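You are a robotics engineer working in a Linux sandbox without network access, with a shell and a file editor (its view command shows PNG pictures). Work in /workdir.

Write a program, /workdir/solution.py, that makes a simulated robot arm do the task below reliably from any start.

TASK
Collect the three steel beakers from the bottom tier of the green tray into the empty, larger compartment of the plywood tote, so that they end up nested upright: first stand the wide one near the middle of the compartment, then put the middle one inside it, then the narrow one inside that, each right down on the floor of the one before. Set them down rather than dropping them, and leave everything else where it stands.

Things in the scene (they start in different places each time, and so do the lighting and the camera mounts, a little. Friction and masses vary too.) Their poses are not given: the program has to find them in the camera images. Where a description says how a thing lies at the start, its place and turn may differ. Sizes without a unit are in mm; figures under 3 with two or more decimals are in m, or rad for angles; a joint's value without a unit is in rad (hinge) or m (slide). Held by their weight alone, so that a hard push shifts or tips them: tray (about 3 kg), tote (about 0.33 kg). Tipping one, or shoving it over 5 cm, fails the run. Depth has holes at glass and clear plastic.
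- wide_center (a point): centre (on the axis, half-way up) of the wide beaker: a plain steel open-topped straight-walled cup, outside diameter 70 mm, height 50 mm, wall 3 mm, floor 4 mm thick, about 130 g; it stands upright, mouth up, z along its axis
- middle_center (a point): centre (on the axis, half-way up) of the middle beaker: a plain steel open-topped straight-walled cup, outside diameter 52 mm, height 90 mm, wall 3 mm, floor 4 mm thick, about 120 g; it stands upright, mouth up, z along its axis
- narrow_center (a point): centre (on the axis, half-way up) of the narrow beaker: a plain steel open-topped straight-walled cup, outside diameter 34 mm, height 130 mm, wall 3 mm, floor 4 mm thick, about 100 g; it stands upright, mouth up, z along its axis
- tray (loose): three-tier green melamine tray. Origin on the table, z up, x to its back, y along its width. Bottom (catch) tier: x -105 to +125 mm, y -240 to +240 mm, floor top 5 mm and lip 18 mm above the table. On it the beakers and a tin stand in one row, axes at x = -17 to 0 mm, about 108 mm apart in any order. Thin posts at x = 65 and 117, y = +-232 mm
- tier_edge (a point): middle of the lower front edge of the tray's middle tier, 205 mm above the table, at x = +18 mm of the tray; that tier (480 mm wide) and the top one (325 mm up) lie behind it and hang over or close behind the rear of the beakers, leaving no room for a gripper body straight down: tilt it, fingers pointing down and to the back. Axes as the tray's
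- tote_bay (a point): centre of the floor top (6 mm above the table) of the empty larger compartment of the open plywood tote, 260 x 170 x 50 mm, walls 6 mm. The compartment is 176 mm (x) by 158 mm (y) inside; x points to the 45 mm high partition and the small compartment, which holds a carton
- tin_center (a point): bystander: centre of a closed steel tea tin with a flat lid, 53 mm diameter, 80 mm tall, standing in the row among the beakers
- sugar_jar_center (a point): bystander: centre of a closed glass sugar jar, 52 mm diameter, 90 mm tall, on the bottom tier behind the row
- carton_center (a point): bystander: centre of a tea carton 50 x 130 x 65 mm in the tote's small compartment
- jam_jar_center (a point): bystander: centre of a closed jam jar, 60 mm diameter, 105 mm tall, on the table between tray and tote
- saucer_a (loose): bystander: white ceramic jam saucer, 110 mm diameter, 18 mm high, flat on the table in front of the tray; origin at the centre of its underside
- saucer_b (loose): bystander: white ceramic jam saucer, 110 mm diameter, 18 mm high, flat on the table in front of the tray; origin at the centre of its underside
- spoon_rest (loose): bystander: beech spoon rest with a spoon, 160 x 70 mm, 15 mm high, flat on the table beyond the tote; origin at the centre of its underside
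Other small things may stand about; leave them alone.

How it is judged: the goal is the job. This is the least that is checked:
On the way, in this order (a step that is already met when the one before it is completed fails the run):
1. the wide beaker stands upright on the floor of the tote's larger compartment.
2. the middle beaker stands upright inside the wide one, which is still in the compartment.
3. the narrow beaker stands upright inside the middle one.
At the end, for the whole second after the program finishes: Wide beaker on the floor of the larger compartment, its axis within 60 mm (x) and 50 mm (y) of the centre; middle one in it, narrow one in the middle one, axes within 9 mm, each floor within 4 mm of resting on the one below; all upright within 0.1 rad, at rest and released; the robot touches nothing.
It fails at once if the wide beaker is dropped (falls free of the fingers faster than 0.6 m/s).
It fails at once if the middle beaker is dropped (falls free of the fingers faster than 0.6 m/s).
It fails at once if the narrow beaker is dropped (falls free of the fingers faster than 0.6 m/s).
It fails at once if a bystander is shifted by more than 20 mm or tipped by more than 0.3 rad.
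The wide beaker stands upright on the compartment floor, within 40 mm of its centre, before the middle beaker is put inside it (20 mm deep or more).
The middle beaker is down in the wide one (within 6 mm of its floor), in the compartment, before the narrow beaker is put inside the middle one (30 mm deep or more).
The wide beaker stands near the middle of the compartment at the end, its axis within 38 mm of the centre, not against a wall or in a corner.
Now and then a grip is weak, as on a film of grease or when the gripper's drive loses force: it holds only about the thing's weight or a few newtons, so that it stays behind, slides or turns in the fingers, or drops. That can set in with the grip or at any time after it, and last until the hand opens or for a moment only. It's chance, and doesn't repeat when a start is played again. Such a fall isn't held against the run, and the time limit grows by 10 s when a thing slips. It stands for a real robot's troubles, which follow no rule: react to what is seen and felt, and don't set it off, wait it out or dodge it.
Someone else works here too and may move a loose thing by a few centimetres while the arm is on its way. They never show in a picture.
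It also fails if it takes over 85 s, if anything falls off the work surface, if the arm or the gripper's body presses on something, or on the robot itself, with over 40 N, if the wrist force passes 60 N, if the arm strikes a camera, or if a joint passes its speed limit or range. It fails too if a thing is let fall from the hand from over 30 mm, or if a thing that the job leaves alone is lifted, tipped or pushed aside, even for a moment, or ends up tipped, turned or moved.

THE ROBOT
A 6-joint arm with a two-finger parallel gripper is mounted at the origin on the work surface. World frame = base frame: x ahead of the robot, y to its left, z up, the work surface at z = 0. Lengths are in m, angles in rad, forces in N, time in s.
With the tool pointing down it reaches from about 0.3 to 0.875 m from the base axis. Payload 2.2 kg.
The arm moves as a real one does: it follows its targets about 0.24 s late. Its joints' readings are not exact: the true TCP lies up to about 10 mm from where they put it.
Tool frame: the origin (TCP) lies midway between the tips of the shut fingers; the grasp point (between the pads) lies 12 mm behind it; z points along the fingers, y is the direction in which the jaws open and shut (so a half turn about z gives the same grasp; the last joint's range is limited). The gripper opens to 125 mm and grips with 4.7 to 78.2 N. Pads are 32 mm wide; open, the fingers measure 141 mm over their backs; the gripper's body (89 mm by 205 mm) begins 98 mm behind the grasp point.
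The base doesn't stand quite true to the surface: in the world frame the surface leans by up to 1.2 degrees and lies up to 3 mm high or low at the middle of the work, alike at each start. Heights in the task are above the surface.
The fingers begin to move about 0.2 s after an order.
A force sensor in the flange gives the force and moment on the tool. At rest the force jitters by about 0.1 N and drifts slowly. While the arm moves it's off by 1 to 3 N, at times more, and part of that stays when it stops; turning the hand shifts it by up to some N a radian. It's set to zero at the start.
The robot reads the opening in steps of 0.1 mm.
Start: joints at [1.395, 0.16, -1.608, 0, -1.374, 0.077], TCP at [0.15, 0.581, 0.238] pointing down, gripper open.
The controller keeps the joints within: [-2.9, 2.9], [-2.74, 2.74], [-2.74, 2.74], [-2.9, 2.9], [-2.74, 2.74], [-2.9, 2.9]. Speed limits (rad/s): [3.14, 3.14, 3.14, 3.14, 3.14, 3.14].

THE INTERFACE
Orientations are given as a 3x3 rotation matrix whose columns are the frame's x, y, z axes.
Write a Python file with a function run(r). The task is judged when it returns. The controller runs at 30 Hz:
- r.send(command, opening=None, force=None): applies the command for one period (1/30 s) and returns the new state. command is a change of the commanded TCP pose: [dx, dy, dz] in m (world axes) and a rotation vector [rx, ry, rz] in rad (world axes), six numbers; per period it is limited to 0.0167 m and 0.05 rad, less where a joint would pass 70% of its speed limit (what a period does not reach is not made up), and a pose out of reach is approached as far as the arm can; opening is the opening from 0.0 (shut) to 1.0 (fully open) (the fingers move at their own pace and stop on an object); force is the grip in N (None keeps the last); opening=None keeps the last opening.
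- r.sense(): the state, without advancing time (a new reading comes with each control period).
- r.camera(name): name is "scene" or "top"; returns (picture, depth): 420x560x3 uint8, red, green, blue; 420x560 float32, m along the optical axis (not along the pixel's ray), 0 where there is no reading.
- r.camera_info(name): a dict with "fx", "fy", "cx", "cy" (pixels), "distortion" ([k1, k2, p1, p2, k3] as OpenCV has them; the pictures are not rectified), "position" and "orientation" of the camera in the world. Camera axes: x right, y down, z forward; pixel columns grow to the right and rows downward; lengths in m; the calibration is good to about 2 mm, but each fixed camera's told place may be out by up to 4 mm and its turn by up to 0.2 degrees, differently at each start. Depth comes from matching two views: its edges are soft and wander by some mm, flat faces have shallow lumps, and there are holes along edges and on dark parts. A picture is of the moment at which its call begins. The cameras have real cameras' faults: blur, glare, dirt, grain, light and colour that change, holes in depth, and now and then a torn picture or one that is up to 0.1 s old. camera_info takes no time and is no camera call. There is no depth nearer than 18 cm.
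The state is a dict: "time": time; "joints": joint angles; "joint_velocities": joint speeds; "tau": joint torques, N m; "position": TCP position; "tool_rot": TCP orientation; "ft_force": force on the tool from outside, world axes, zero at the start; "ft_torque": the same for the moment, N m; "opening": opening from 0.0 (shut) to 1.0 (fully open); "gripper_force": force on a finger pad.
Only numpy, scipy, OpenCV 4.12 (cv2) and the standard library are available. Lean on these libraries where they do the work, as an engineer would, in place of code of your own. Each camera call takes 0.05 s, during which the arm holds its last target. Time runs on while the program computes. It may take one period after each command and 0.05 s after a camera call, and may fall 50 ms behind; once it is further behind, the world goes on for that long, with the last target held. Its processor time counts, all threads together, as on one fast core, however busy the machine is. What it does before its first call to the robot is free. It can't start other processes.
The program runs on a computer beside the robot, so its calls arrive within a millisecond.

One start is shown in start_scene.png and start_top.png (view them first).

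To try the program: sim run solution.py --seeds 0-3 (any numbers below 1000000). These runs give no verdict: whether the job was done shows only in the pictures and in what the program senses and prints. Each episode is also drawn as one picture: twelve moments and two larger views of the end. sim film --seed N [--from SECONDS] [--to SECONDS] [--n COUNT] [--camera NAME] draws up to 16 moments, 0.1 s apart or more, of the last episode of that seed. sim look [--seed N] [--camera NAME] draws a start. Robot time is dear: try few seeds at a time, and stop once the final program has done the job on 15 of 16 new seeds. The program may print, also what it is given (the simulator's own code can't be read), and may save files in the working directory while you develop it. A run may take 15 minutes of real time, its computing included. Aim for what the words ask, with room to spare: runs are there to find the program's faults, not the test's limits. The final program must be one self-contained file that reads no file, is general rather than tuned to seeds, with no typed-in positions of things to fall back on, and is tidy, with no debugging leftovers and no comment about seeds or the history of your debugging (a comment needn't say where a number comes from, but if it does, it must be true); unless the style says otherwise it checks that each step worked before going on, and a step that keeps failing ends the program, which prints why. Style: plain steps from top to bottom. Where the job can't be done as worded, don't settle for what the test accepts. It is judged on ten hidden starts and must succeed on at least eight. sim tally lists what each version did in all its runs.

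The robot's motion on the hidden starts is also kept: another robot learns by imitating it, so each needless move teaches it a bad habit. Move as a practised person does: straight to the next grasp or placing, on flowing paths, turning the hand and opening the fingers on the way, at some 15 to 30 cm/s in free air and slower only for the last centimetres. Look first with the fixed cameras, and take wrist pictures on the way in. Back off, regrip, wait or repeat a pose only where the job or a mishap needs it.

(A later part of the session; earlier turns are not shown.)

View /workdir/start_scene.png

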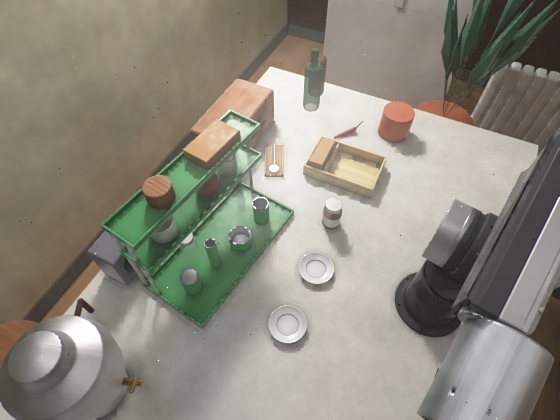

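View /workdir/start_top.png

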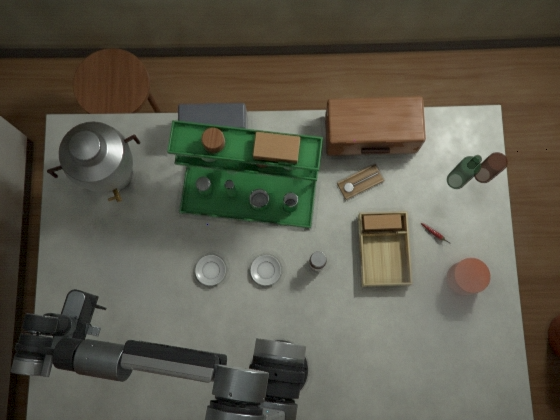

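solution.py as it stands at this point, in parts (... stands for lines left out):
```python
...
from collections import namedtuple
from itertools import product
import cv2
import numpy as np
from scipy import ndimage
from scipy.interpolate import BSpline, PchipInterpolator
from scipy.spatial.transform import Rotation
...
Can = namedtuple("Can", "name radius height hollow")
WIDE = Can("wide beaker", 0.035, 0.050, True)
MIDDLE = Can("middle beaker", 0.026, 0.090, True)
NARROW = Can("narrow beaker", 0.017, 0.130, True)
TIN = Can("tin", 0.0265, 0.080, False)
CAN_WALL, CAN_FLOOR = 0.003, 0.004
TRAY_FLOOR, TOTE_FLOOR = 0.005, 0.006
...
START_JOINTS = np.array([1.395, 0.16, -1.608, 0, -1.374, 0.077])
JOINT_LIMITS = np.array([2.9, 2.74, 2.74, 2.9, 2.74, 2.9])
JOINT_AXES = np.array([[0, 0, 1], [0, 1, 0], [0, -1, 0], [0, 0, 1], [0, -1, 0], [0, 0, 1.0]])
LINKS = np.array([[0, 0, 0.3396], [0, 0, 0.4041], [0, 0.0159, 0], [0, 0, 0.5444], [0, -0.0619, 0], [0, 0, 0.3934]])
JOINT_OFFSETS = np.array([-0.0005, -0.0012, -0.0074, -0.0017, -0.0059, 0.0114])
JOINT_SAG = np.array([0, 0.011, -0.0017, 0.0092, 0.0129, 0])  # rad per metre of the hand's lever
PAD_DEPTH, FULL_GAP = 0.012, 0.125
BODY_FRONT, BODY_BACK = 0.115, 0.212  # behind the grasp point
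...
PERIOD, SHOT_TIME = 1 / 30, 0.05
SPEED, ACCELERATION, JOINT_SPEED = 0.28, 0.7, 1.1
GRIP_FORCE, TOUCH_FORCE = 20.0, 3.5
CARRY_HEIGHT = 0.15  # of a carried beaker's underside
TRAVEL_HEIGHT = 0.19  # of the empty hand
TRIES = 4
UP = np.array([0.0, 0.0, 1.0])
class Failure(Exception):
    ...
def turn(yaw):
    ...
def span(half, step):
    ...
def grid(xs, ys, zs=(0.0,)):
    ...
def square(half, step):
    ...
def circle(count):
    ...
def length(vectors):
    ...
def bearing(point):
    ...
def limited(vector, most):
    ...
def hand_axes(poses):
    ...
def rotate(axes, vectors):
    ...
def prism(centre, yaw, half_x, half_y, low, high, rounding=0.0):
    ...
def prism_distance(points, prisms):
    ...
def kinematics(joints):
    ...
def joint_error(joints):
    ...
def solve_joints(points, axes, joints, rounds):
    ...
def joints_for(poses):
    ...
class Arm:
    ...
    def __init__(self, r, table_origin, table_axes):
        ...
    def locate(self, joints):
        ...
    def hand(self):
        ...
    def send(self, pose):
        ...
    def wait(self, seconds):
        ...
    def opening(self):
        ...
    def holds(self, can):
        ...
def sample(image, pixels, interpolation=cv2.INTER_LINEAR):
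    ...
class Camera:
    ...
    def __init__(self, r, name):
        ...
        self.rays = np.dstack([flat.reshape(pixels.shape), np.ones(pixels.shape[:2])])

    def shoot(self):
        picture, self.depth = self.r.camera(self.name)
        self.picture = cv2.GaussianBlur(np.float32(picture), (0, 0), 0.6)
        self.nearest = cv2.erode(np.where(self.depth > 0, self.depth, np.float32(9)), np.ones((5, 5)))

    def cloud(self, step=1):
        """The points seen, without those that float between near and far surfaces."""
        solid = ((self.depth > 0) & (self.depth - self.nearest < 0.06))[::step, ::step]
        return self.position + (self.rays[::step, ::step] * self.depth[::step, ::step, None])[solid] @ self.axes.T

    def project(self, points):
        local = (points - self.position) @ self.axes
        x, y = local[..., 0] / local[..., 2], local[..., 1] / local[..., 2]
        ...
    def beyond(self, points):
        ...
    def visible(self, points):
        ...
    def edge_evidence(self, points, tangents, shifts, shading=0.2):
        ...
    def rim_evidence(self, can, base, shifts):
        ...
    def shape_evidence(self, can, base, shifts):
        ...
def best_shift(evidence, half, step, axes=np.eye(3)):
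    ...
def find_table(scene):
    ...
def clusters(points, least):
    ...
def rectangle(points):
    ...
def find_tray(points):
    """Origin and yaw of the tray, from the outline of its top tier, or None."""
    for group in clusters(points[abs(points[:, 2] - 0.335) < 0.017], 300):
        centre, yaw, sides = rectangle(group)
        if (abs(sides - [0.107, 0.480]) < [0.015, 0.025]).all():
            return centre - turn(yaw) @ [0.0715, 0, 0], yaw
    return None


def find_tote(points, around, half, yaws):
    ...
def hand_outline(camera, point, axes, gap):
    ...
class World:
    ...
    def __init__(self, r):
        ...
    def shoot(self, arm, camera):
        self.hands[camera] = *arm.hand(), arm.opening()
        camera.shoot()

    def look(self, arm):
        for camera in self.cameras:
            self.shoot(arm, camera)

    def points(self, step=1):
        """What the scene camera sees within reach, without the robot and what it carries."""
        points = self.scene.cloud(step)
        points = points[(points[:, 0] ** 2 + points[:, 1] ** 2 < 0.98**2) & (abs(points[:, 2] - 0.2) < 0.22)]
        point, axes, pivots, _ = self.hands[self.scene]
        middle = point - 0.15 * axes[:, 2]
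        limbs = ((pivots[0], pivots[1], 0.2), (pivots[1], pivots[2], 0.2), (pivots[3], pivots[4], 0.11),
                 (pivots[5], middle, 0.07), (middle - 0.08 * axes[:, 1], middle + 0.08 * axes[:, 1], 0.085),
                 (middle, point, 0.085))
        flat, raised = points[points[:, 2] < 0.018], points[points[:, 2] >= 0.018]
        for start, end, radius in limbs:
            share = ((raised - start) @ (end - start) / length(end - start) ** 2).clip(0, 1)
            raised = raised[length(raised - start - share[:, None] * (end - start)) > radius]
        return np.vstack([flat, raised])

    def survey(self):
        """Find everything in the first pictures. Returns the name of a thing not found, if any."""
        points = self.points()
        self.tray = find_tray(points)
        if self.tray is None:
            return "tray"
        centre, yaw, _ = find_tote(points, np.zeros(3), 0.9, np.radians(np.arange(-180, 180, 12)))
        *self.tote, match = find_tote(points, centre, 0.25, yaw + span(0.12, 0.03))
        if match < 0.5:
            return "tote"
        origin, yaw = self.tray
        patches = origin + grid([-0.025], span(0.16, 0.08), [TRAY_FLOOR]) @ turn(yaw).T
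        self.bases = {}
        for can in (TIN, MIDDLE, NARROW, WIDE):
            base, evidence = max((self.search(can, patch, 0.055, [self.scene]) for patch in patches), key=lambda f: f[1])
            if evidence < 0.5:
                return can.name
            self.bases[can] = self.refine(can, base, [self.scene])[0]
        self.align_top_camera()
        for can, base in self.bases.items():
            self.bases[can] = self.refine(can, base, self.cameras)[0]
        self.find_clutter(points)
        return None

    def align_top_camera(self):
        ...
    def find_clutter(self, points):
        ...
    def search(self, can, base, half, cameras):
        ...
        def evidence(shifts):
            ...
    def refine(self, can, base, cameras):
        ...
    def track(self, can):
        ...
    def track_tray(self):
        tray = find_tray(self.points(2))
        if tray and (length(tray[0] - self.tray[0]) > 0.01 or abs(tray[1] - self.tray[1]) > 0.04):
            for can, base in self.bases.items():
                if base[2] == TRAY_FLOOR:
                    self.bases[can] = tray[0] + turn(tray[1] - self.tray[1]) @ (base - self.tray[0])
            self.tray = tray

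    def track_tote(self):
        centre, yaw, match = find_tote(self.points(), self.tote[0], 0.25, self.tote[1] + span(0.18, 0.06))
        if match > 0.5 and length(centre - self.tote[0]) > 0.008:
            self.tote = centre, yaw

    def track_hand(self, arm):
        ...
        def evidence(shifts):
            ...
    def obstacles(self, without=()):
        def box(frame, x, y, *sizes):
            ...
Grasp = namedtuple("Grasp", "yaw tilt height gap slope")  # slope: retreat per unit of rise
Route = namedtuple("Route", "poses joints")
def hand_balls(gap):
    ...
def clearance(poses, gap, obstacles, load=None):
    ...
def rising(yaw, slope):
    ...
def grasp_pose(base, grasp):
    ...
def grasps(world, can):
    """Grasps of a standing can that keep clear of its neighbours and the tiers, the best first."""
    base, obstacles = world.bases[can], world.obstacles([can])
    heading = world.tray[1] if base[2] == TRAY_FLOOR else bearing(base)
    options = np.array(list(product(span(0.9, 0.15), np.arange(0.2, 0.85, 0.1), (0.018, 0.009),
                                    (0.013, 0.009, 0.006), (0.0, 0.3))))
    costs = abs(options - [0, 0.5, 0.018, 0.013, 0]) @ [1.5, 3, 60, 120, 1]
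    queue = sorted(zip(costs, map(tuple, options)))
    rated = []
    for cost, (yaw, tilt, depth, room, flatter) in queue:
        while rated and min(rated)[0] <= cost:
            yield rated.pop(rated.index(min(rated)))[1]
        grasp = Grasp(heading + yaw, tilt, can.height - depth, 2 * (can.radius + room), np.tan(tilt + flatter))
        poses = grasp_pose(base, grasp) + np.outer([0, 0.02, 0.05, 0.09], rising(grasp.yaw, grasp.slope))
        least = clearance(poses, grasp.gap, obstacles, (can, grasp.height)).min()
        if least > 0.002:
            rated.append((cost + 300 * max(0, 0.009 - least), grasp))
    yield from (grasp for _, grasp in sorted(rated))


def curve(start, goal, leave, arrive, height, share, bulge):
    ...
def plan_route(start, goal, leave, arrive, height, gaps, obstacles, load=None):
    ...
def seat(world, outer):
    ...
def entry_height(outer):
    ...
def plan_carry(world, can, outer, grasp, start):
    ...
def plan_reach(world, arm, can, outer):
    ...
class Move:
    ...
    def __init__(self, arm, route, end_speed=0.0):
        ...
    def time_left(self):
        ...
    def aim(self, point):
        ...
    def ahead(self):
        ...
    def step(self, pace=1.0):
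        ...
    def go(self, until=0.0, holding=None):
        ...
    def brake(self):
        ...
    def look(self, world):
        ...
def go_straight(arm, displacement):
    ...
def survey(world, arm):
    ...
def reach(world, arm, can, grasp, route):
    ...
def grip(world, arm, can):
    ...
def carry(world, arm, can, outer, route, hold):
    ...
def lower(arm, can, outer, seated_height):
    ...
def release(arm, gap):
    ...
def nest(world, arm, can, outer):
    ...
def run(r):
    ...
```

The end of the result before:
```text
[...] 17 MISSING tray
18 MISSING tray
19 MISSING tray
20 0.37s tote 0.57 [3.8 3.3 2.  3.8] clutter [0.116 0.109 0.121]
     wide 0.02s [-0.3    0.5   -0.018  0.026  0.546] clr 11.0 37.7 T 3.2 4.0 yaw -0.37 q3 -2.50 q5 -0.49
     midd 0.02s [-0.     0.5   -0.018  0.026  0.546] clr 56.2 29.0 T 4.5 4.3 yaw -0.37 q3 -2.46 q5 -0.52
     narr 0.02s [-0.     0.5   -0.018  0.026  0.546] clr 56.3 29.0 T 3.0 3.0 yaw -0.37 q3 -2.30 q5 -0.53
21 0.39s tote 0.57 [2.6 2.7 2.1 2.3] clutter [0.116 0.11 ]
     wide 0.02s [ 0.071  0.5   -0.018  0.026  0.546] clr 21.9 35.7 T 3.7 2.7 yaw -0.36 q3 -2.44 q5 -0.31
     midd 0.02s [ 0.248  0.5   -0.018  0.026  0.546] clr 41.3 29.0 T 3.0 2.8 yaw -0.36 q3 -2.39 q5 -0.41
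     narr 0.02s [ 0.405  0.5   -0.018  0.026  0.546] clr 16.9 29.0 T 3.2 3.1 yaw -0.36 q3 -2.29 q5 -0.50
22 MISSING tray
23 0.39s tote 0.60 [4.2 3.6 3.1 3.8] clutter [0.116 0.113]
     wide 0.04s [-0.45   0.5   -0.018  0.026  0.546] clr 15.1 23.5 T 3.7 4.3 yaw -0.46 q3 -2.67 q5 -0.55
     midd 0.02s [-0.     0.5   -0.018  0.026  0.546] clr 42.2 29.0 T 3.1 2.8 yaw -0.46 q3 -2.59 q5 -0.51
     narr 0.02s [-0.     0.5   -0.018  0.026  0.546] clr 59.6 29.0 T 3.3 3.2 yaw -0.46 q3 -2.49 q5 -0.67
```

```bash
cd /workdir; sed -n '1,10p' t.py > tc.py; cat tc.py > c.py; cat >> c.py <<'E'
for i in range(24):
    r=R(i);w=World(r);a=Arm(r,*w.table);w.look(a);P=w.points()
    c,y,m=find_tote(P, np.zeros(3), 0.9, np.radians(np.arange(-180, 180, 12)));m2=find_tote(P[length(P-c)>.15], np.zeros(3), 0.9, np.radians(np.arange(-180, 180, 12)))[2]
    print(i,[(len(g),rectangle(g)[2],round(float(rectangle(g)[1]),2)) for g in clusters(P[abs(P[:,2]-.335)<.017],200)],[(len(g),rectangle(g)[2],round(float(rectangle(g)[1]),2)) for g in clusters(P[P[:,2]>.205],200)],'%.2f %.2f %.2f'%(y,m,m2),[round(float(find_tote(P,c,.25,[y+k*np.pi/2])[2]),2) for k in(1,2,3)])
E
python3 c.py
```

```text
0 [(4614, array([0.115, 0.504]), 0.22), (1299, array([0.079, 0.088]), -0.58)] [(8914, array([0.117, 0.515]), 0.21), (8684, array([0.162, 0.265]), 0.7)] 0.00 0.50 0.24 [0.23, 0.28, 0.19]
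1 [(5942, array([0.123, 0.496]), -0.15), (1009, array([0.063, 0.079]), 0.87)] [(11998, array([0.141, 0.508]), -0.2), (9309, array([0.156, 0.264]), 0.68)] 0.00 0.47 0.26 [0.22, 0.35, 0.19]
2 [(5365, array([0.123, 0.496]), -0.11), (1375, array([0.08 , 0.083]), -0.1)] [(11426, array([0.13 , 0.514]), -0.13), (7829, array([0.153, 0.236]), 0.7)] -0.21 0.56 0.24 [0.2, 0.29, 0.23]
3 [(5662, array([0.125, 0.493]), -0.13), (952, array([0.074, 0.078]), 0.79)] [(11645, array([0.139, 0.516]), -0.14), (8467, array([0.157, 0.251]), 0.65)] -0.21 0.60 0.26 [0.22, 0.31, 0.21]
4 [(4693, array([0.121, 0.499]), 0.2), (1272, array([0.08 , 0.083]), 0.74)] [(9171, array([0.125, 0.515]), 0.2), (8734, array([0.158, 0.265]), 0.68)] -0.21 0.56 0.23 [0.22, 0.29, 0.25]
5 [(5054, array([0.112, 0.497]), 0.13), (1037, array([0.074, 0.075]), -0.07)] [(10023, array([0.114, 0.516]), 0.13), (9100, array([0.158, 0.263]), 0.69)] -0.21 0.57 0.29 [0.22, 0.29, 0.23]
6 [(5716, array([0.121, 0.493]), -0.19), (875, array([0.068, 0.074]), -0.43)] [(11748, array([0.123, 0.508]), -0.19), (8700, array([0.152, 0.261]), 0.73)] 0.00 0.56 0.26 [0.21, 0.27, 0.23]
7 [(6528, array([0.114, 0.492]), -0.01), (558, array([0.056, 0.063]), 0.89)] [(12556, array([0.117, 0.512]), -0.01), (8522, array([0.154, 0.245]), 0.68)] 0.21 0.52 0.22 [0.25, 0.24, 0.2]
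8 [(6315, array([0.109, 0.495]), 0.15), (1006, array([0.066, 0.076]), -1.07)] [(11464, array([0.111, 0.51 ]), 0.15), (7433, array([0.154, 0.223]), 0.68)] 0.00 0.55 0.28 [0.23, 0.3, 0.27]
9 [(5056, array([0.127, 0.5  ]), -0.26), (1504, array([0.084, 0.086]), -1.56)] [(10833, array([0.128, 0.506]), -0.22), (8861, array([0.155, 0.26 ]), 0.64)] 0.21 0.48 0.30 [0.19, 0.23, 0.21]
10 [(5134, array([0.117, 0.495]), 0.04), (935, array([0.074, 0.078]), 0.18)] [(8588, array([0.152, 0.261]), 0.71), (10755, array([0.125, 0.511]), 0.08)] 0.21 0.55 0.28 [0.22, 0.29, 0.23]
11 [(4453, array([0.124, 0.484]), -0.37), (795, array([0.074, 0.076]), -1.04)] [(9818, array([0.135, 0.495]), -0.32), (8920, array([0.16 , 0.258]), 0.71)] -0.21 0.59 0.23 [0.22, 0.3, 0.2]
12 [(6356, array([0.113, 0.494]), 0.34), (747, array([0.067, 0.07 ]), -0.35)] [(11353, array([0.114, 0.514]), 0.35), (8439, array([0.154, 0.258]), 0.7)] -0.21 0.60 0.28 [0.22, 0.29, 0.23]
13 [(4224, array([0.126, 0.499]), -0.33), (1580, array([0.087, 0.089]), 1.41)] [(9834, array([0.138, 0.51 ]), -0.33), (8208, array([0.155, 0.248]), 0.67)] -0.21 0.55 0.27 [0.21, 0.27, 0.21]
14 [(4428, array([0.114, 0.503]), 0.23), (1329, array([0.08 , 0.082]), -1.5)] [(8686, array([0.117, 0.518]), 0.23), (8961, array([0.154, 0.261]), 0.71)] 0.00 0.48 0.24 [0.22, 0.23, 0.23]
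15 [(5184, array([0.119, 0.493]), -0.08), (871, array([0.067, 0.072]), 0.9)] [(10500, array([0.124, 0.513]), -0.06), (9237, array([0.158, 0.266]), 0.68)] 0.00 0.49 0.24 [0.22, 0.26, 0.2]
16 [(6210, array([0.109, 0.496]), 0.46), (1217, array([0.077, 0.083]), -0.09)] [(9991, array([0.109, 0.514]), 0.46), (8171, array([0.156, 0.237]), 0.67)] 0.21 0.53 0.23 [0.21, 0.28, 0.23]
17 [(4642, array([0.127, 0.489]), -0.52), (1377, array([0.081, 0.083]), -0.76)] [(10511, array([0.14, 0.5 ]), -0.51), (8712, array([0.154, 0.255]), 0.7)] 0.00 0.37 0.27 [0.21, 0.22, 0.17]
18 [(5182, array([0.125, 0.496]), -0.3), (1292, array([0.078, 0.081]), 0.89)] [(11226, array([0.138, 0.502]), -0.31), (8678, array([0.157, 0.246]), 0.7)] 0.00 0.48 0.27 [0.22, 0.21, 0.19]
19 [(4639, array([0.124, 0.504]), -0.18), (1644, array([0.082, 0.089]), -1.14)] [(9922, array([0.128, 0.514]), -0.19), (8701, array([0.155, 0.238]), 0.66)] 0.00 0.38 0.25 [0.21, 0.24, 0.16]
20 [(5079, array([0.114, 0.493]), 0.1), (795, array([0.07 , 0.073]), -1.57)] [(10064, array([0.12 , 0.519]), 0.11), (8474, array([0.16 , 0.256]), 0.7)] 0.21 0.56 0.25 [0.21, 0.29, 0.22]
21 [(4918, array([0.119, 0.487]), -0.12), (923, array([0.074, 0.077]), 0.33)] [(10292, array([0.129, 0.503]), -0.15), (8592, array([0.16 , 0.259]), 0.74)] -0.21 0.57 0.25 [0.22, 0.3, 0.25]
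22 [(4242, array([0.128, 0.497]), -0.32), (1466, array([0.084, 0.087]), -0.05)] [(9585, array([0.134, 0.503]), -0.31), (7660, array([0.158, 0.245]), 0.71)] 0.21 0.56 0.25 [0.22, 0.27, 0.19]
23 [(4737, array([0.121, 0.498]), -0.16), (1040, array([0.067, 0.082]), 0.83)] [(10250, array([0.123, 0.511]), -0.17), (8465, array([0.155, 0.247]), 0.69)] -0.21 0.54 0.26 [0.2, 0.32, 0.25]
```

```bash
cd /workdir; cat > ed.py <<'E'
def edit(*pairs,f='/workdir/solution.py'):
    s=open(f).read()
    for a,b in zip(pairs[::2],pairs[1::2]):
        assert s.count(a)==1,(s.count(a),a)
        s=s.replace(a,b)
    open(f,'w').write(s)
E
python3 - <<'E'
from ed import edit
edit('''    def cloud(self, step=1):
        """The points seen, without those that float between near and far surfaces."""
        solid = ((self.depth > 0) & (self.depth - self.nearest < 0.06))''','''    def cloud(self, step=1, smear=0.06):
        """The points seen, without those that trail further than `smear` behind an edge."""
        solid = ((self.depth > 0) & (self.depth - self.nearest < smear))''',
'def points(self, step=1):','def points(self, step=1, smear=0.06):','self.scene.cloud(step)','self.scene.cloud(step, smear)',
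'self.tray = find_tray(points)','self.tray = find_tray(self.points(1, 0.016))','find_tray(self.points(2))','find_tray(self.points(2, 0.016))',
'[0.015, 0.025]','[0.025, 0.03]','if match < 0.5:','if match < 0.35:','if match > 0.5 and','if match > 0.37 and',
'if base[2] == TRAY_FLOOR:','if np.isclose(base[2], TRAY_FLOOR):','if base[2] == TRAY_FLOOR else','if np.isclose(base[2], TRAY_FLOOR) else')
E
cat tc.py > c.py; cat >> c.py <<'E'
for i in range(24):
    r=R(i);w=World(r);a=Arm(r,*w.table);o=[]
    for r.k in(0,1):
        w.look(a);P=w.points(1+r.k,.016);o+=[np.hstack(rectangle(g)) for g in clusters(P[abs(P[:,2]-.335)<.017],200) if rectangle(g)[2][1]>.3]
    print(i,*o)
E
python3 c.py; python3 t.py 0 24
```

View /workdir/o1.png

```text
0 [0.618 0.095 0.    0.207 0.112 0.486] [0.619 0.094 0.    0.199 0.108 0.489]
1 [ 0.587  0.154  0.    -0.165  0.114  0.491] [ 0.588  0.158  0.    -0.158  0.111  0.486]
2 [ 0.681  0.168  0.    -0.112  0.117  0.488] [ 0.679  0.168  0.    -0.115  0.114  0.487]
3 [ 0.665  0.172  0.    -0.143  0.117  0.488] [ 0.663  0.173  0.    -0.152  0.114  0.486]
4 [0.658 0.093 0.    0.193 0.115 0.494] [0.651 0.126 0.    0.194 0.111 0.425]
5 [0.608 0.113 0.    0.127 0.11  0.49 ] [0.607 0.115 0.    0.128 0.109 0.487]
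6 [ 0.614  0.182  0.    -0.212  0.119  0.487] [ 0.612  0.183  0.    -0.21   0.116  0.487]
7 [ 0.591  0.207  0.    -0.01   0.114  0.486] [ 0.59   0.207  0.    -0.016  0.111  0.487]
8 [0.562 0.172 0.    0.147 0.109 0.486] [0.561 0.173 0.    0.141 0.107 0.487]
9 [ 0.573  0.094  0.    -0.246  0.116  0.489] [ 0.576  0.094  0.    -0.231  0.112  0.487]
10 [0.685 0.168 0.    0.043 0.117 0.489] [0.687 0.167 0.    0.057 0.117 0.489]
11 [ 0.663  0.053  0.    -0.376  0.118  0.478] [ 0.66   0.055  0.    -0.372  0.111  0.478]
12 [0.605 0.256 0.    0.341 0.109 0.49 ] [0.604 0.257 0.    0.345 0.109 0.486]
13 [ 0.668 -0.01   0.    -0.33   0.118  0.488] [ 0.666 -0.011  0.    -0.313  0.115  0.489]
14 [0.628 0.052 0.    0.216 0.109 0.493] [0.628 0.051 0.    0.213 0.109 0.49 ]
15 [ 0.593  0.083  0.    -0.089  0.117  0.488] [ 0.592  0.084  0.    -0.097  0.113  0.485]
16 [0.55  0.202 0.    0.462 0.108 0.486] [0.55  0.202 0.    0.459 0.107 0.487]
17 [ 0.582  0.012  0.    -0.518  0.117  0.486] [ 0.581  0.012  0.    -0.508  0.115  0.486]
18 [ 0.597  0.1    0.    -0.297  0.117  0.489] [ 0.598  0.1    0.    -0.284  0.115  0.487]
19 [ 0.583  0.018  0.    -0.184  0.114  0.49 ] [ 0.582  0.018  0.    -0.192  0.111  0.491]
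20 [0.68  0.14  0.    0.078 0.113 0.49 ] [0.684 0.142 0.    0.097 0.112 0.486]
21 [ 0.68   0.113  0.    -0.129  0.116  0.485] [ 0.679  0.116  0.    -0.139  0.112  0.479]
22 [ 0.634  0.019  0.    -0.306  0.118  0.492] [ 0.631  0.02   0.    -0.315  0.114  0.491]
23 [ 0.624  0.061  0.    -0.159  0.119  0.49 ] [ 0.623  0.062  0.    -0.163  0.116  0.486]
0 0.43s tote 0.57 [2.5 3.  2.2 2.3] clutter [0.113 0.11 ]
     wide 0.02s [-0.     0.5   -0.018  0.026  0.546] clr 17.1 36.5 T 3.6 3.1 yaw -0.30 q3 -2.48 q5 -0.34
     midd 0.02s [-0.     0.5   -0.018  0.026  0.546] clr 42.5 29.0 T 2.8 2.5 yaw -0.30 q3 -2.35 q5 -0.54
     narr 0.01s [-0.     0.5   -0.018  0.026  0.546] clr 49.4 29.0 T 3.6 3.6 yaw -0.30 q3 -2.49 q5 -0.58
1 0.40s tote 0.48 [3.2 3.  2.3 3.2] clutter [0.117 0.111 0.149]
     wide 0.03s [-0.3    0.5   -0.018  0.026  0.546] clr 10.4 23.9 T 3.5 3.6 yaw -0.57 q3 -2.66 q5 -0.41
     midd 0.02s [-0.     0.5   -0.018  0.026  0.546] clr 25.2 27.7 T 3.0 3.0 yaw -0.32 q3 -2.57 q5 -0.61
     narr 0.02s [-0.     0.5   -0.018  0.026  0.546] clr 35.2 29.0 T 2.5 2.6 yaw -0.32 q3 -2.58 q5 -0.68
2 0.40s tote 0.58 [3.5 3.2 2.8 3.7] clutter [0.116 0.109]
     wide 0.02s [-0.     0.5   -0.018  0.026  0.546] clr 19.9 36.3 T 3.1 4.0 yaw -0.47 q3 -2.55 q5 -0.49
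     midd 0.02s [-0.     0.5   -0.018  0.026  0.546] clr 23.4 29.0 T 3.7 3.5 yaw -0.47 q3 -2.50 q5 -0.50
     narr 0.02s [-0.     0.5   -0.018  0.026  0.546] clr 52.2 29.0 T 3.1 3.1 yaw -0.47 q3 -2.37 q5 -0.54
3 0.38s tote 0.62 [3.7 3.2 3.2 3.7] clutter [0.116 0.108]
     wide 0.02s [-0.15   0.5   -0.018  0.026  0.546] clr 13.8 28.4 T 3.3 4.4 yaw -0.48 q3 -2.65 q5 -0.56
     midd 0.02s [-0.     0.5   -0.018  0.026  0.546] clr 22.6 29.0 T 3.5 3.3 yaw -0.48 q3 -2.57 q5 -0.53
     narr 0.02s [-0.     0.5   -0.018  0.026  0.546] clr 63.9 29.0 T 3.8 3.7 yaw -0.48 q3 -2.47 q5 -0.69
4 0.41s tote 0.58 [3.9 3.4 2.6 2.2] clutter [0.114 0.11 ]
     wide 0.02s [ 0.15   0.5   -0.018  0.026  0.546] clr 9.8 35.9 T 4.1 2.6 yaw -0.24 q3 -2.31 q5 -0.53
     midd 0.02s [-0.     0.5   -0.018  0.026  0.546] clr 30.5 29.0 T 3.4 3.1 yaw -0.24 q3 -2.43 q5 -0.41
     narr 0.02s [-0.     0.5   -0.018  0.026  0.546] clr 63.1 29.0 T 2.7 2.6 yaw -0.24 q3 -2.37 q5 -0.55
5 0.41s tote 0.57 [4.  3.3 3.1 2.8] clutter [0.115 0.111]
     wide 0.03s [ 0.15   0.5   -0.018  0.026  0.546] clr 7.7 35.9 T 3.9 2.9 yaw -0.29 q3 -2.38 q5 -0.46
     midd 0.02s [-0.     0.5   -0.018  0.026  0.546] clr 52.9 29.0 T 3.2 3.0 yaw -0.29 q3 -2.49 q5 -0.44
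     narr 0.02s [-0.     0.5   -0.018  0.026  0.546] clr 39.1 29.0 T 3.7 3.8 yaw -0.29 q3 -2.43 q5 -0.61
6 0.42s tote 0.63 [3.2 3.2 2.5 3.2] clutter [0.118 0.106 0.14 ]
     wide 0.02s [-0.     0.5   -0.018  0.026  0.546] clr 18.5 22.7 T 3.3 3.4 yaw -0.45 q3 -2.63 q5 -0.47
     midd 0.03s [-0.     0.5   -0.018  0.026  0.546] clr 46.9 27.4 T 4.3 4.1 yaw -0.45 q3 -2.55 q5 -0.69
     narr 0.02s [-0.     0.5   -0.018  0.026  0.546] clr 59.8 29.0 T 2.7 2.8 yaw -0.45 q3 -2.56 q5 -0.66
7 0.42s tote 0.54 [3.4 3.1 2.8 3. ] clutter [0.116 0.108 0.157]
     wide 0.04s [-0.     0.5   -0.018  0.026  0.546] clr 21.2 36.6 T 3.0 4.2 yaw -0.27 q3 -2.63 q5 -0.46
     midd 0.02s [-0.     0.5   -0.018  0.026  0.546] clr 22.6 27.6 T 3.7 3.6 yaw -0.27 q3 -2.50 q5 -0.61
     narr 0.02s [-0.     0.5   -0.018  0.026  0.546] clr 44.4 29.0 T 3.1 3.2 yaw -0.27 q3 -2.48 q5 -0.65
8 0.41s tote 0.60 [3.7 3.3 2.9 3.2] clutter [0.116 0.109]
     wide 0.02s [-0.     0.5   -0.018  0.026  0.546] clr 11.8 36.0 T 3.5 3.1 yaw -0.34 q3 -2.60 q5 -0.36
     midd 0.02s [-0.     0.5   -0.018  0.026  0.546] clr 41.9 29.0 T 4.2 4.1 yaw -0.34 q3 -2.65 q5 -0.59
     narr 0.02s [-0.     0.5   -0.018  0.026  0.546] clr 44.3 29.0 T 3.6 3.6 yaw -0.34 q3 -2.56 q5 -0.67
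9 0.39s tote 0.48 [3.6 3.3 2.4 3.3] clutter [0.117 0.109 0.142]
     wide 0.02s [-0.     0.4   -0.018  0.026  0.423] clr 32.7 38.6 T 3.5 3.1 yaw -0.51 q3 -2.64 q5 -0.54
     midd 0.03s [-0.3    0.5   -0.018  0.026  0.546] clr 9.2 29.0 T 3.8 3.8 yaw -0.51 q3 -2.59 q5 -0.65
     narr 0.03s [-0.     0.5   -0.018  0.026  0.546] clr 46.4 29.0 T 3.7 3.8 yaw -0.51 q3 -2.47 q5 -0.76
10 0.39s tote 0.58 [3.6 3.3 2.8 3.1] clutter [0.117 0.112 0.161]
     wide 0.02s [-0.     0.5   -0.018  0.026  0.546] clr 22.7 36.9 T 3.6 3.2 yaw -0.36 q3 -2.44 q5 -0.31
     midd 0.02s [-0.     0.5   -0.018  0.026  0.546] clr 31.1 29.0 T 3.6 3.4 yaw -0.36 q3 -2.41 q5 -0.42
     narr 0.02s [-0.     0.5   -0.018  0.026  0.546] clr 23.2 29.0 T 4.0 3.9 yaw -0.36 q3 -2.36 q5 -0.61
11 0.39s tote 0.60 [3.4 2.4 1.8 2.9] clutter [0.115 0.107]
     wide 0.02s [-0.     0.5   -0.018  0.026  0.546] clr 18.5 36.6 T 3.4 3.8 yaw -0.63 q3 -2.60 q5 -0.49
     midd 0.02s [-0.     0.5   -0.018  0.026  0.546] clr 32.5 29.0 T 3.4 3.2 yaw -0.63 q3 -2.54 q5 -0.57
     narr 0.02s [-0.     0.5   -0.018  0.026  0.546] clr 64.9 29.0 T 4.0 4.0 yaw -0.63 q3 -2.45 q5 -0.81
12 0.40s tote 0.60 [3.7 3.1 2.9 3.1] clutter [0.116 0.108 0.149]
     wide 0.02s [-0.     0.5   -0.018  0.026  0.546] clr 49.1 36.0 T 2.6 4.3 yaw -0.25 q3 -2.67 q5 -0.41
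     midd 0.02s [-0.     0.5   -0.018  0.026  0.546] clr 17.3 29.0 T 3.5 3.3 yaw -0.25 q3 -2.51 q5 -0.43
     narr 0.02s [-0.     0.5   -0.018  0.026  0.546] clr 44.2 29.0 T 3.6 3.5 yaw -0.25 q3 -2.45 q5 -0.52
13 0.37s tote 0.56 [3.6 2.8 2.  3.2] clutter [0.116 0.111]
     wide 0.03s [-0.     0.5   -0.018  0.026  0.546] clr 32.3 36.1 T 3.4 3.5 yaw -0.53 q3 -2.65 q5 -0.45
     midd 0.02s [-0.     0.5   -0.018  0.026  0.546] clr 48.2 28.2 T 3.8 3.7 yaw -0.53 q3 -2.51 q5 -0.65
     narr 0.02s [-0.     0.5   -0.018  0.026  0.546] clr 45.6 29.0 T 2.4 2.5 yaw -0.53 q3 -2.49 q5 -0.57
14 0.39s tote 0.57 [3.  2.9 2.4 3.5] clutter [0.114 0.111]
     wide 0.02s [-0.     0.5   -0.018  0.026  0.546] clr 17.0 33.1 T 3.0 3.9 yaw -0.32 q3 -2.59 q5 -0.33
     midd 0.01s [-0.     0.5   -0.018  0.026  0.546] clr 48.0 29.0 T 2.9 2.6 yaw -0.32 q3 -2.23 q5 -0.58
     narr 0.01s [-0.     0.5   -0.018  0.026  0.546] clr 33.5 29.0 T 3.2 3.2 yaw -0.32 q3 -2.47 q5 -0.57
15 0.39s tote 0.56 [3.5 2.5 2.8 3.3] clutter [0.115 0.11 ]
     wide 0.02s [-0.     0.5   -0.018  0.026  0.546] clr 9.6 35.9 T 3.4 2.8 yaw -0.31 q3 -2.65 q5 -0.37
     midd 0.02s [-0.     0.5   -0.018  0.026  0.546] clr 59.3 29.0 T 2.4 2.3 yaw -0.31 q3 -2.62 q5 -0.50
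     narr 0.02s [-0.     0.5   -0.018  0.026  0.546] clr 53.4 29.0 T 3.4 3.4 yaw -0.31 q3 -2.41 q5 -0.71
16 0.40s tote 0.54 [3.2 2.8 2.7 2.8] clutter [0.116 0.11  0.157]
     wide 0.02s [-0.     0.5   -0.018  0.026  0.546] clr 29.3 36.2 T 3.7 3.2 yaw -0.13 q3 -2.37 q5 -0.51
     midd 0.02s [-0.     0.5   -0.018  0.026  0.546] clr 15.6 29.0 T 4.2 4.0 yaw -0.13 q3 -2.60 q5 -0.49
     narr 0.02s [-0.     0.5   -0.018  0.026  0.546] clr 45.9 29.0 T 3.6 3.6 yaw -0.13 q3 -2.57 q5 -0.62
17 0.41s tote 0.37 [3.1 3.  2.2 3.1] clutter [0.117 0.11  0.139]
     wide 0.05s [-0.     0.5   -0.018  0.026  0.546] clr 11.2 38.5 T 3.6 3.9 yaw -0.65 q3 -2.60 q5 -0.43
     midd 0.03s [-0.     0.5   -0.018  0.026  0.546] clr 17.7 29.0 T 3.9 3.9 yaw -0.65 q3 -2.65 q5 -0.66
     narr 0.02s [-0.     0.5   -0.018  0.026  0.546] clr 16.5 25.4 T 2.5 2.7 yaw -0.65 q3 -2.65 q5 -0.77
18 0.42s tote 0.50 [2.9 3.1 2.3 2.9] clutter [0.113 0.111 0.141]
     wide 0.02s [-0.15   0.5   -0.018  0.026  0.546] clr 33.8 36.9 T 3.5 3.0 yaw -0.47 q3 -2.68 q5 -0.45
     midd 0.02s [-0.     0.5   -0.018  0.026  0.546] clr 13.3 29.0 T 3.2 3.1 yaw -0.47 q3 -2.54 q5 -0.63
     narr 0.02s [-0.     0.5   -0.018  0.026  0.546] clr 28.1 29.0 T 3.4 3.5 yaw -0.47 q3 -2.43 q5 -0.81
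19 0.41s tote 0.40 [3.2 3.1 2.8 2.8] clutter [0.112 0.116 0.15 ]
     wide 0.06s [-0.     0.5   -0.018  0.026  0.546] clr 5.5 34.5 T 3.6 3.1 yaw -0.46 q3 -2.59 q5 -0.34
     midd 0.02s [-0.     0.5   -0.018  0.026  0.546] clr 30.5 29.0 T 4.0 3.8 yaw -0.46 q3 -2.55 q5 -0.65
     narr 0.03s [-0.     0.5   -0.018  0.026  0.546] clr 51.5 29.0 T 3.2 3.3 yaw -0.46 q3 -2.49 q5 -0.65
20 0.40s tote 0.57 [3.8 3.3 2.  3.8] clutter [0.116 0.109 0.121]
     wide 0.02s [-0.3    0.5   -0.018  0.026  0.546] clr 11.8 37.8 T 3.3 4.0 yaw -0.38 q3 -2.50 q5 -0.50
     midd 0.02s [-0.     0.5   -0.018  0.026  0.546] clr 56.8 29.0 T 4.5 4.3 yaw -0.38 q3 -2.47 q5 -0.53
     narr 0.02s [-0.     0.5   -0.018  0.026  0.546] clr 56.3 29.0 T 3.0 3.0 yaw -0.38 q3 -2.30 q5 -0.53
21 0.40s tote 0.57 [2.6 2.7 2.  2.3] clutter [0.116 0.11 ]
     wide 0.02s [-0.     0.5   -0.018  0.026  0.546] clr 18.7 35.7 T 3.7 2.7 yaw -0.37 q3 -2.45 q5 -0.31
     midd 0.02s [-0.     0.5   -0.018  0.026  0.546] clr 43.4 29.0 T 3.1 2.9 yaw -0.37 q3 -2.41 q5 -0.46
     narr 0.02s [-0.     0.5   -0.018  0.026  0.546] clr 34.8 29.0 T 3.2 3.2 yaw -0.37 q3 -2.32 q5 -0.60
22 0.41s tote 0.58 [3.3 2.7 2.1 3. ] clutter [0.117 0.111]
     wide 0.02s [-0.     0.5   -0.018  0.026  0.546] clr 26.4 34.2 T 3.5 3.3 yaw -0.61 q3 -2.60 q5 -0.40
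     midd 0.03s [-0.     0.5   -0.018  0.026  0.546] clr 25.6 29.0 T 3.7 3.6 yaw -0.61 q3 -2.55 q5 -0.56
     narr 0.02s [-0.     0.5   -0.018  0.026  0.546] clr 54.8 29.0 T 2.6 2.7 yaw -0.61 q3 -2.50 q5 -0.57
23 0.41s tote 0.60 [4.1 3.6 3.1 3.8] clutter [0.116 0.113]
     wide 0.04s [-0.45   0.5   -0.018  0.026  0.546] clr 15.3 24.3 T 3.7 4.3 yaw -0.46 q3 -2.67 q5 -0.55
     midd 0.02s [-0.     0.5   -0.018  0.026  0.546] clr 42.5 29.0 T 3.1 2.8 yaw -0.46 q3 -2.59 q5 -0.51
     narr 0.02s [-0.     0.5   -0.018  0.026  0.546] clr 59.6 29.0 T 3.3 3.2 yaw -0.46 q3 -2.49 q5 -0.66
```

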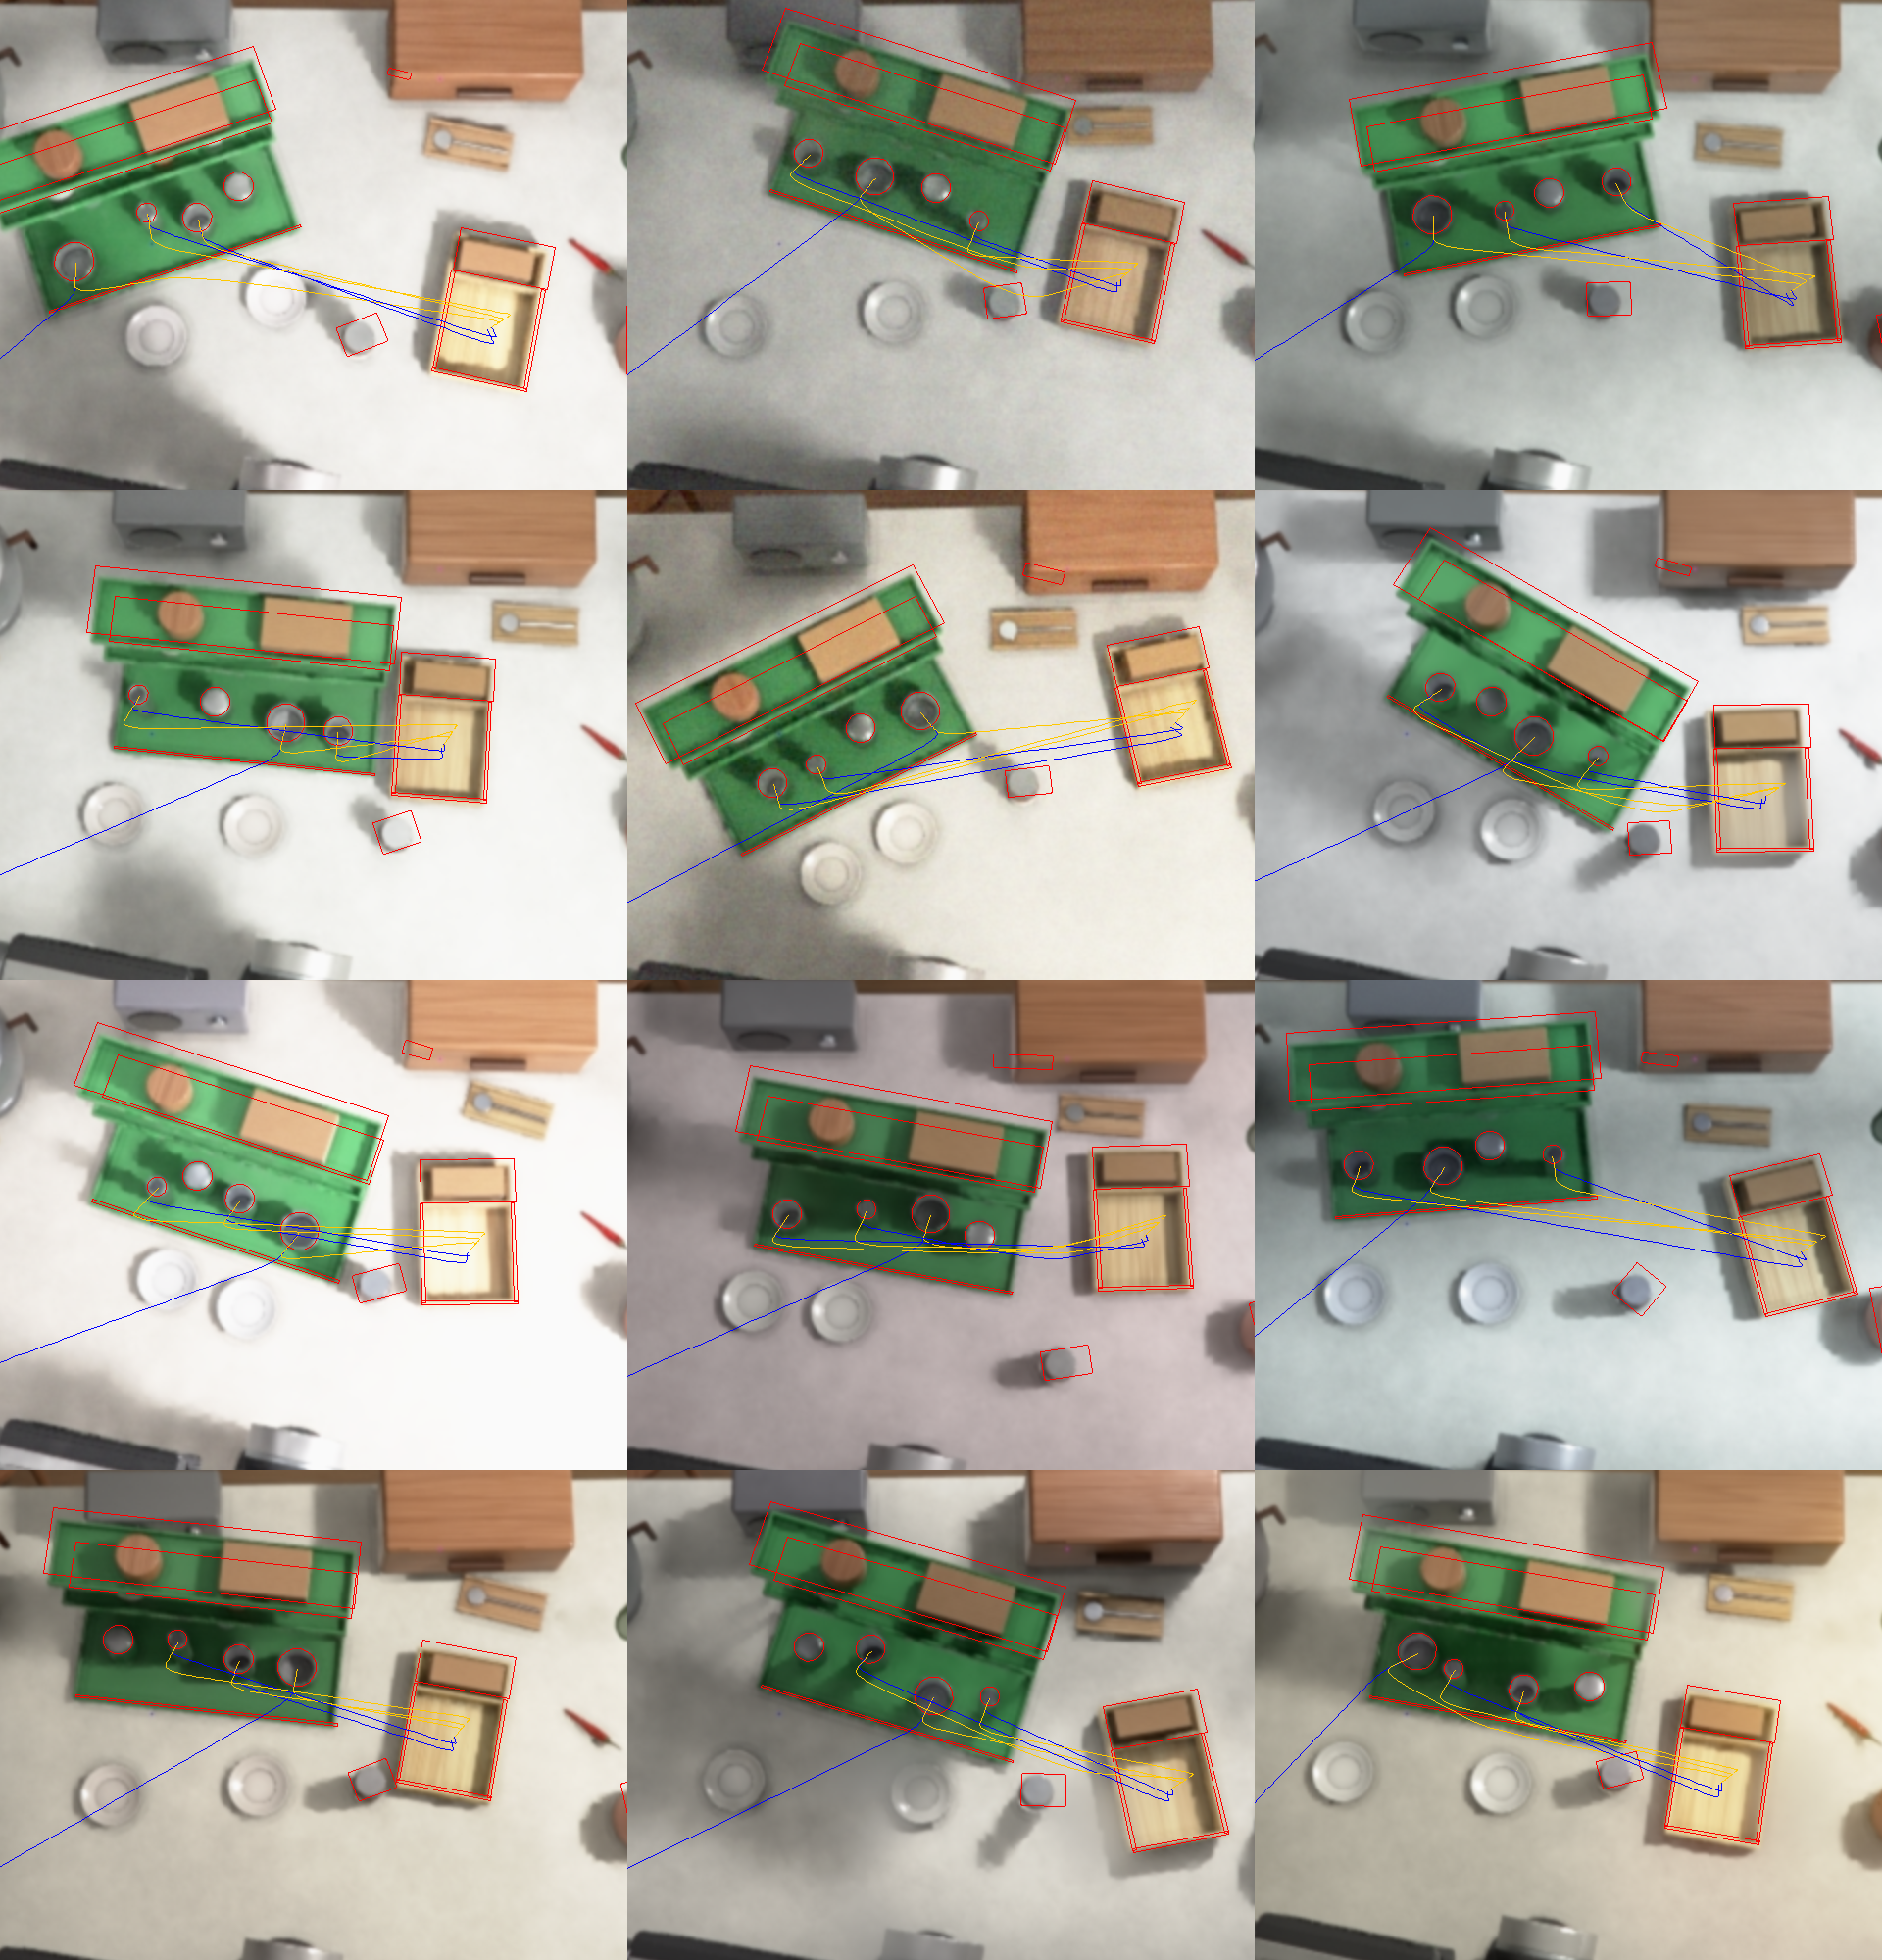

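```bash
cd /workdir; cat > wrap.txt <<'E'

import pickle, traceback, time
np.set_printoptions(precision=1,suppress=True,linewidth=170)
LOG=dict(states=[],frames=[],cmd=[],ev=[]); G={}
def note(*a): LOG['ev'].append('%.2f '%G['r'].sense()['time']+' '.join(str(x) for x in a))
class Rec:
    def __init__(s,r): s.r=r; s.sense=r.sense; s.camera_info=r.camera_info
    def send(s,*a,**k): st=s.r.send(*a,**k); LOG['states'].append(st); LOG['cmd'].append(np.r_[G['arm'].pose,G['arm'].gap]); return st
    def camera(s,n):
        st=s.r.sense(); f=s.r.camera(n); w=G.get('w')
        LOG['frames'].append((n,st,f,{c.name:b for c,b in w.bases.items()} if w else {},G['arm'].offset if w else 0)); return f
def hook(o,n,post,pre=lambda *a:None):
    f=o[n] if isinstance(o,dict) else getattr(o,n)
    def g(*a,**k):
        p=pre(*a); v=f(*a,**k); post(v,p,*a); return v
    o.__setitem__(n,g) if isinstance(o,dict) else setattr(o,n,g)
hook(Arm,'__init__',lambda v,p,s,*a:G.update(arm=s))
hook(World,'survey',lambda v,p,s,*a:(G.update(w=s),LOG.update(cams={c.name:(c.position.copy(),c.axes) for c in s.cameras},table=s.table,tray=s.tray,tote=s.tote)))
hook(World,'track',lambda v,p,s,c,*a:note('track',c.name[:4],'%.1f'%v,(s.bases[c]-p)[:2]*1e3,'MOVED' if length(s.bases[c]-p)>.005 else ''),lambda s,c,*a:s.bases[c])
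hook(World,'track_hand',lambda v,p,s,a:note('hand',s.hand_offsets[-1]*1e3 if len(s.hand_offsets)>p else None),lambda s,a:len(s.hand_offsets))
hook(World,'track_tote',lambda v,p,s,*a:s.tote[0] is p or note('TOTE',(s.tote[0]-p)*1e3),lambda s,*a:s.tote[0])
hook(World,'track_tray',lambda v,p,s,*a:s.tray[0] is p or note('TRAY',(s.tray[0]-p)*1e3),lambda s,*a:s.tray[0])
for _n in ('reach','grip','carry','lower','release','recover','measure_hold','set_down'):
    if _n in globals(): hook(globals(),_n,lambda v,p,*a,_n=_n:note(_n.upper(),np.round(v*1e3,1) if isinstance(v,(float,np.ndarray)) else v,'gap %.1f F %.1f'%(G['arm'].opening()*1e3,G['arm'].state['gripper_force'])))
_run=run
def run(r):
    G['r']=r; LOG['info']={c:r.camera_info(c) for c in('scene','top')}
    try: _run(Rec(r))
    except Exception: traceback.print_exc(); print(traceback.format_exc())
    finally:
        n='data/r_%d.pkl'%int(abs(LOG['info']['top']['position'][0])*1e7); pickle.dump(LOG,open(n,'wb')); print('FILE',n)
E
cat > go.sh <<'E'
cat solution.py ${2:-/dev/null} wrap.txt > dbg.py
sim run dbg.py --seeds $1 > out.txt
python3 - <<'P'
import re,os,pickle
for l in open('out.txt'):
    m=re.match(r'seed (\d+):',l)
    if m: s=m[1]
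    if 'FILE' in l:
        os.rename(l.split()[1],f'data/run{s}.pkl');ev=pickle.load(open(f'data/run{s}.pkl','rb'))['ev'];open(f'data/ev{s}.txt','w').write('\n'.join(ev))
        print('    '+' | '.join(e for e in ev if os.environ.get('V') or (' track ' not in e and ' hand ' not in e) or 'MOVED' in e))
    elif 'printed' not in l: print(l.rstrip())
P
E
V=1 sh go.sh 0-3
```

```text
seed 0: ran (26.54 s, 0.46 s of it while the program computed)
  peaks (forces smoothed over 0.04 s; joint_speed as a share of its limit): {'wrist_N': 15.88, 'joint_speed': 0.36}
    Stopped: rim.
    2.87 track wide 2.2 [0. 0.]  | 2.90 track tin 2.6 [ 0.  -0.4]  | 2.93 track midd 2.8 [0.4 0.8]  | 2.97 track narr 2.2 [0. 0.]  | 3.00 hand [-5.1 -1.7  1.2] | 3.47 track wide 2.0 [0. 0.]  | 3.50 track tin 2.6 [0. 0.]  | 3.53 track midd 2.0 [1.1 0. ]  | 3.57 track narr 1.8 [0. 0.]  | 3.60 hand [-5.5 -1.3  0.7] | 3.97 track wide 0.6 [0. 0.]  | 4.00 track tin 2.7 [-0.4  0.4]  | 4.03 track midd 1.1 [0. 0.]  | 4.07 track narr 2.2 [0. 0.]  | 4.10 hand [-5.6 -2.1  0.8] | 4.10 REACH True gap 96.0 F 0.0 | 4.67 hand None | 4.67 GRIP True gap 69.1 F 20.0 | 7.63 CARRY True gap 69.1 F 20.0 | 8.53 LOWER 0.5 gap 69.1 F 20.0 | 8.83 RELEASE None gap 84.3 F 0.0 | 10.40 track midd 2.8 [-1.5 -1.1]  | 10.43 track tin 2.3 [0.  0.4]  | 10.47 track narr 2.0 [0. 0.]  | 10.50 track wide 1.1 [0. 0.]  | 10.53 hand [-6.  -0.1  1.1] | 11.00 track midd 2.8 [0.4 0.8]  | 11.03 track tin 2.6 [ 0.4 -0.4]  | 11.07 track narr 2.1 [0. 0.]  | 11.10 track wide 1.7 [0. 0.]  | 11.13 hand [-5.6  0.5  0.6] | 11.50 track midd 2.0 [1.9 0.4]  | 11.53 track tin 2.6 [0.  0.4]  | 11.57 track narr 2.0 [0. 0.]  | 11.60 track wide 2.5 [-0.4 -4.1]  | 11.63 hand None | 11.67 REACH True gap 78.1 F 0.0 | 12.23 hand [-5.1 -1.7 -2. ] | 12.23 GRIP True gap 52.0 F 20.0 | 13.67 track wide 1.9 [-0.4  0.8]  | 14.37 track wide 1.5 [0. 0.]  | 14.70 CARRY True gap 52.0 F 20.0 | 16.30 LOWER 0.4 gap 52.0 F 20.0 | 16.60 RELEASE None gap 66.7 F 0.0 | 19.03 track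 narr 2.0 [0. 0.]  | 19.07 track tin 2.5 [-0.4  0. ]  | 19.10 track wide 0.6 [0. 0.]  | 19.13 track midd 0.4 [0. 0.]  | 19.17 hand [-5.1 -1.5 -1.1] | 19.63 track narr 2.0 [0. 0.]  | 19.67 track tin 2.3 [ 0.4 -0.4]  | 19.70 track wide 0.8 [0. 0.]  | 19.73 track midd 1.9 [4.5 4.9] MOVED | 19.77 hand [-5.  -1.   1.9] | 20.13 track narr 1.0 [0. 0.]  | 20.17 track tin 1.2 [0. 0.]  | 20.20 track wide 0.6 [0. 0.]  | 20.23 track midd 1.8 [0. 0.]  | 20.27 hand [-4.5 -1.3  0.3] | 20.27 REACH True gap 60.0 F 0.0 | 20.83 hand [-5.1 -0.8  1.5] | 20.83 GRIP True gap 33.5 F 20.0 | 23.33 track midd 0.5 [0. 0.]  | 24.03 track midd 0.9 [0. 0.]  | 24.37 CARRY True gap 33.5 F 20.0 | 25.13 LOWER 86.2 gap 33.5 F 20.0
seed 1: stopped at 27.22 s: the program stopped with an error, or used up its computing time (27.22 s, 0.33 s of it while the program computed)
  peaks (forces smoothed over 0.04 s; joint_speed as a share of its limit): {'wrist_N': 8.93, 'joint_speed': 0.37}
    Traceback (most recent call last):
      File "/workdir/dbg.py", line 894, in run
Traceback (most recent call last):
  File "<stdin>", line 6, in <module>
FileNotFoundError: [Errno 2] No such file or directory: "pickle.dump(LOG,open(n,'wb'));" -> 'data/run1.pkl'
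```

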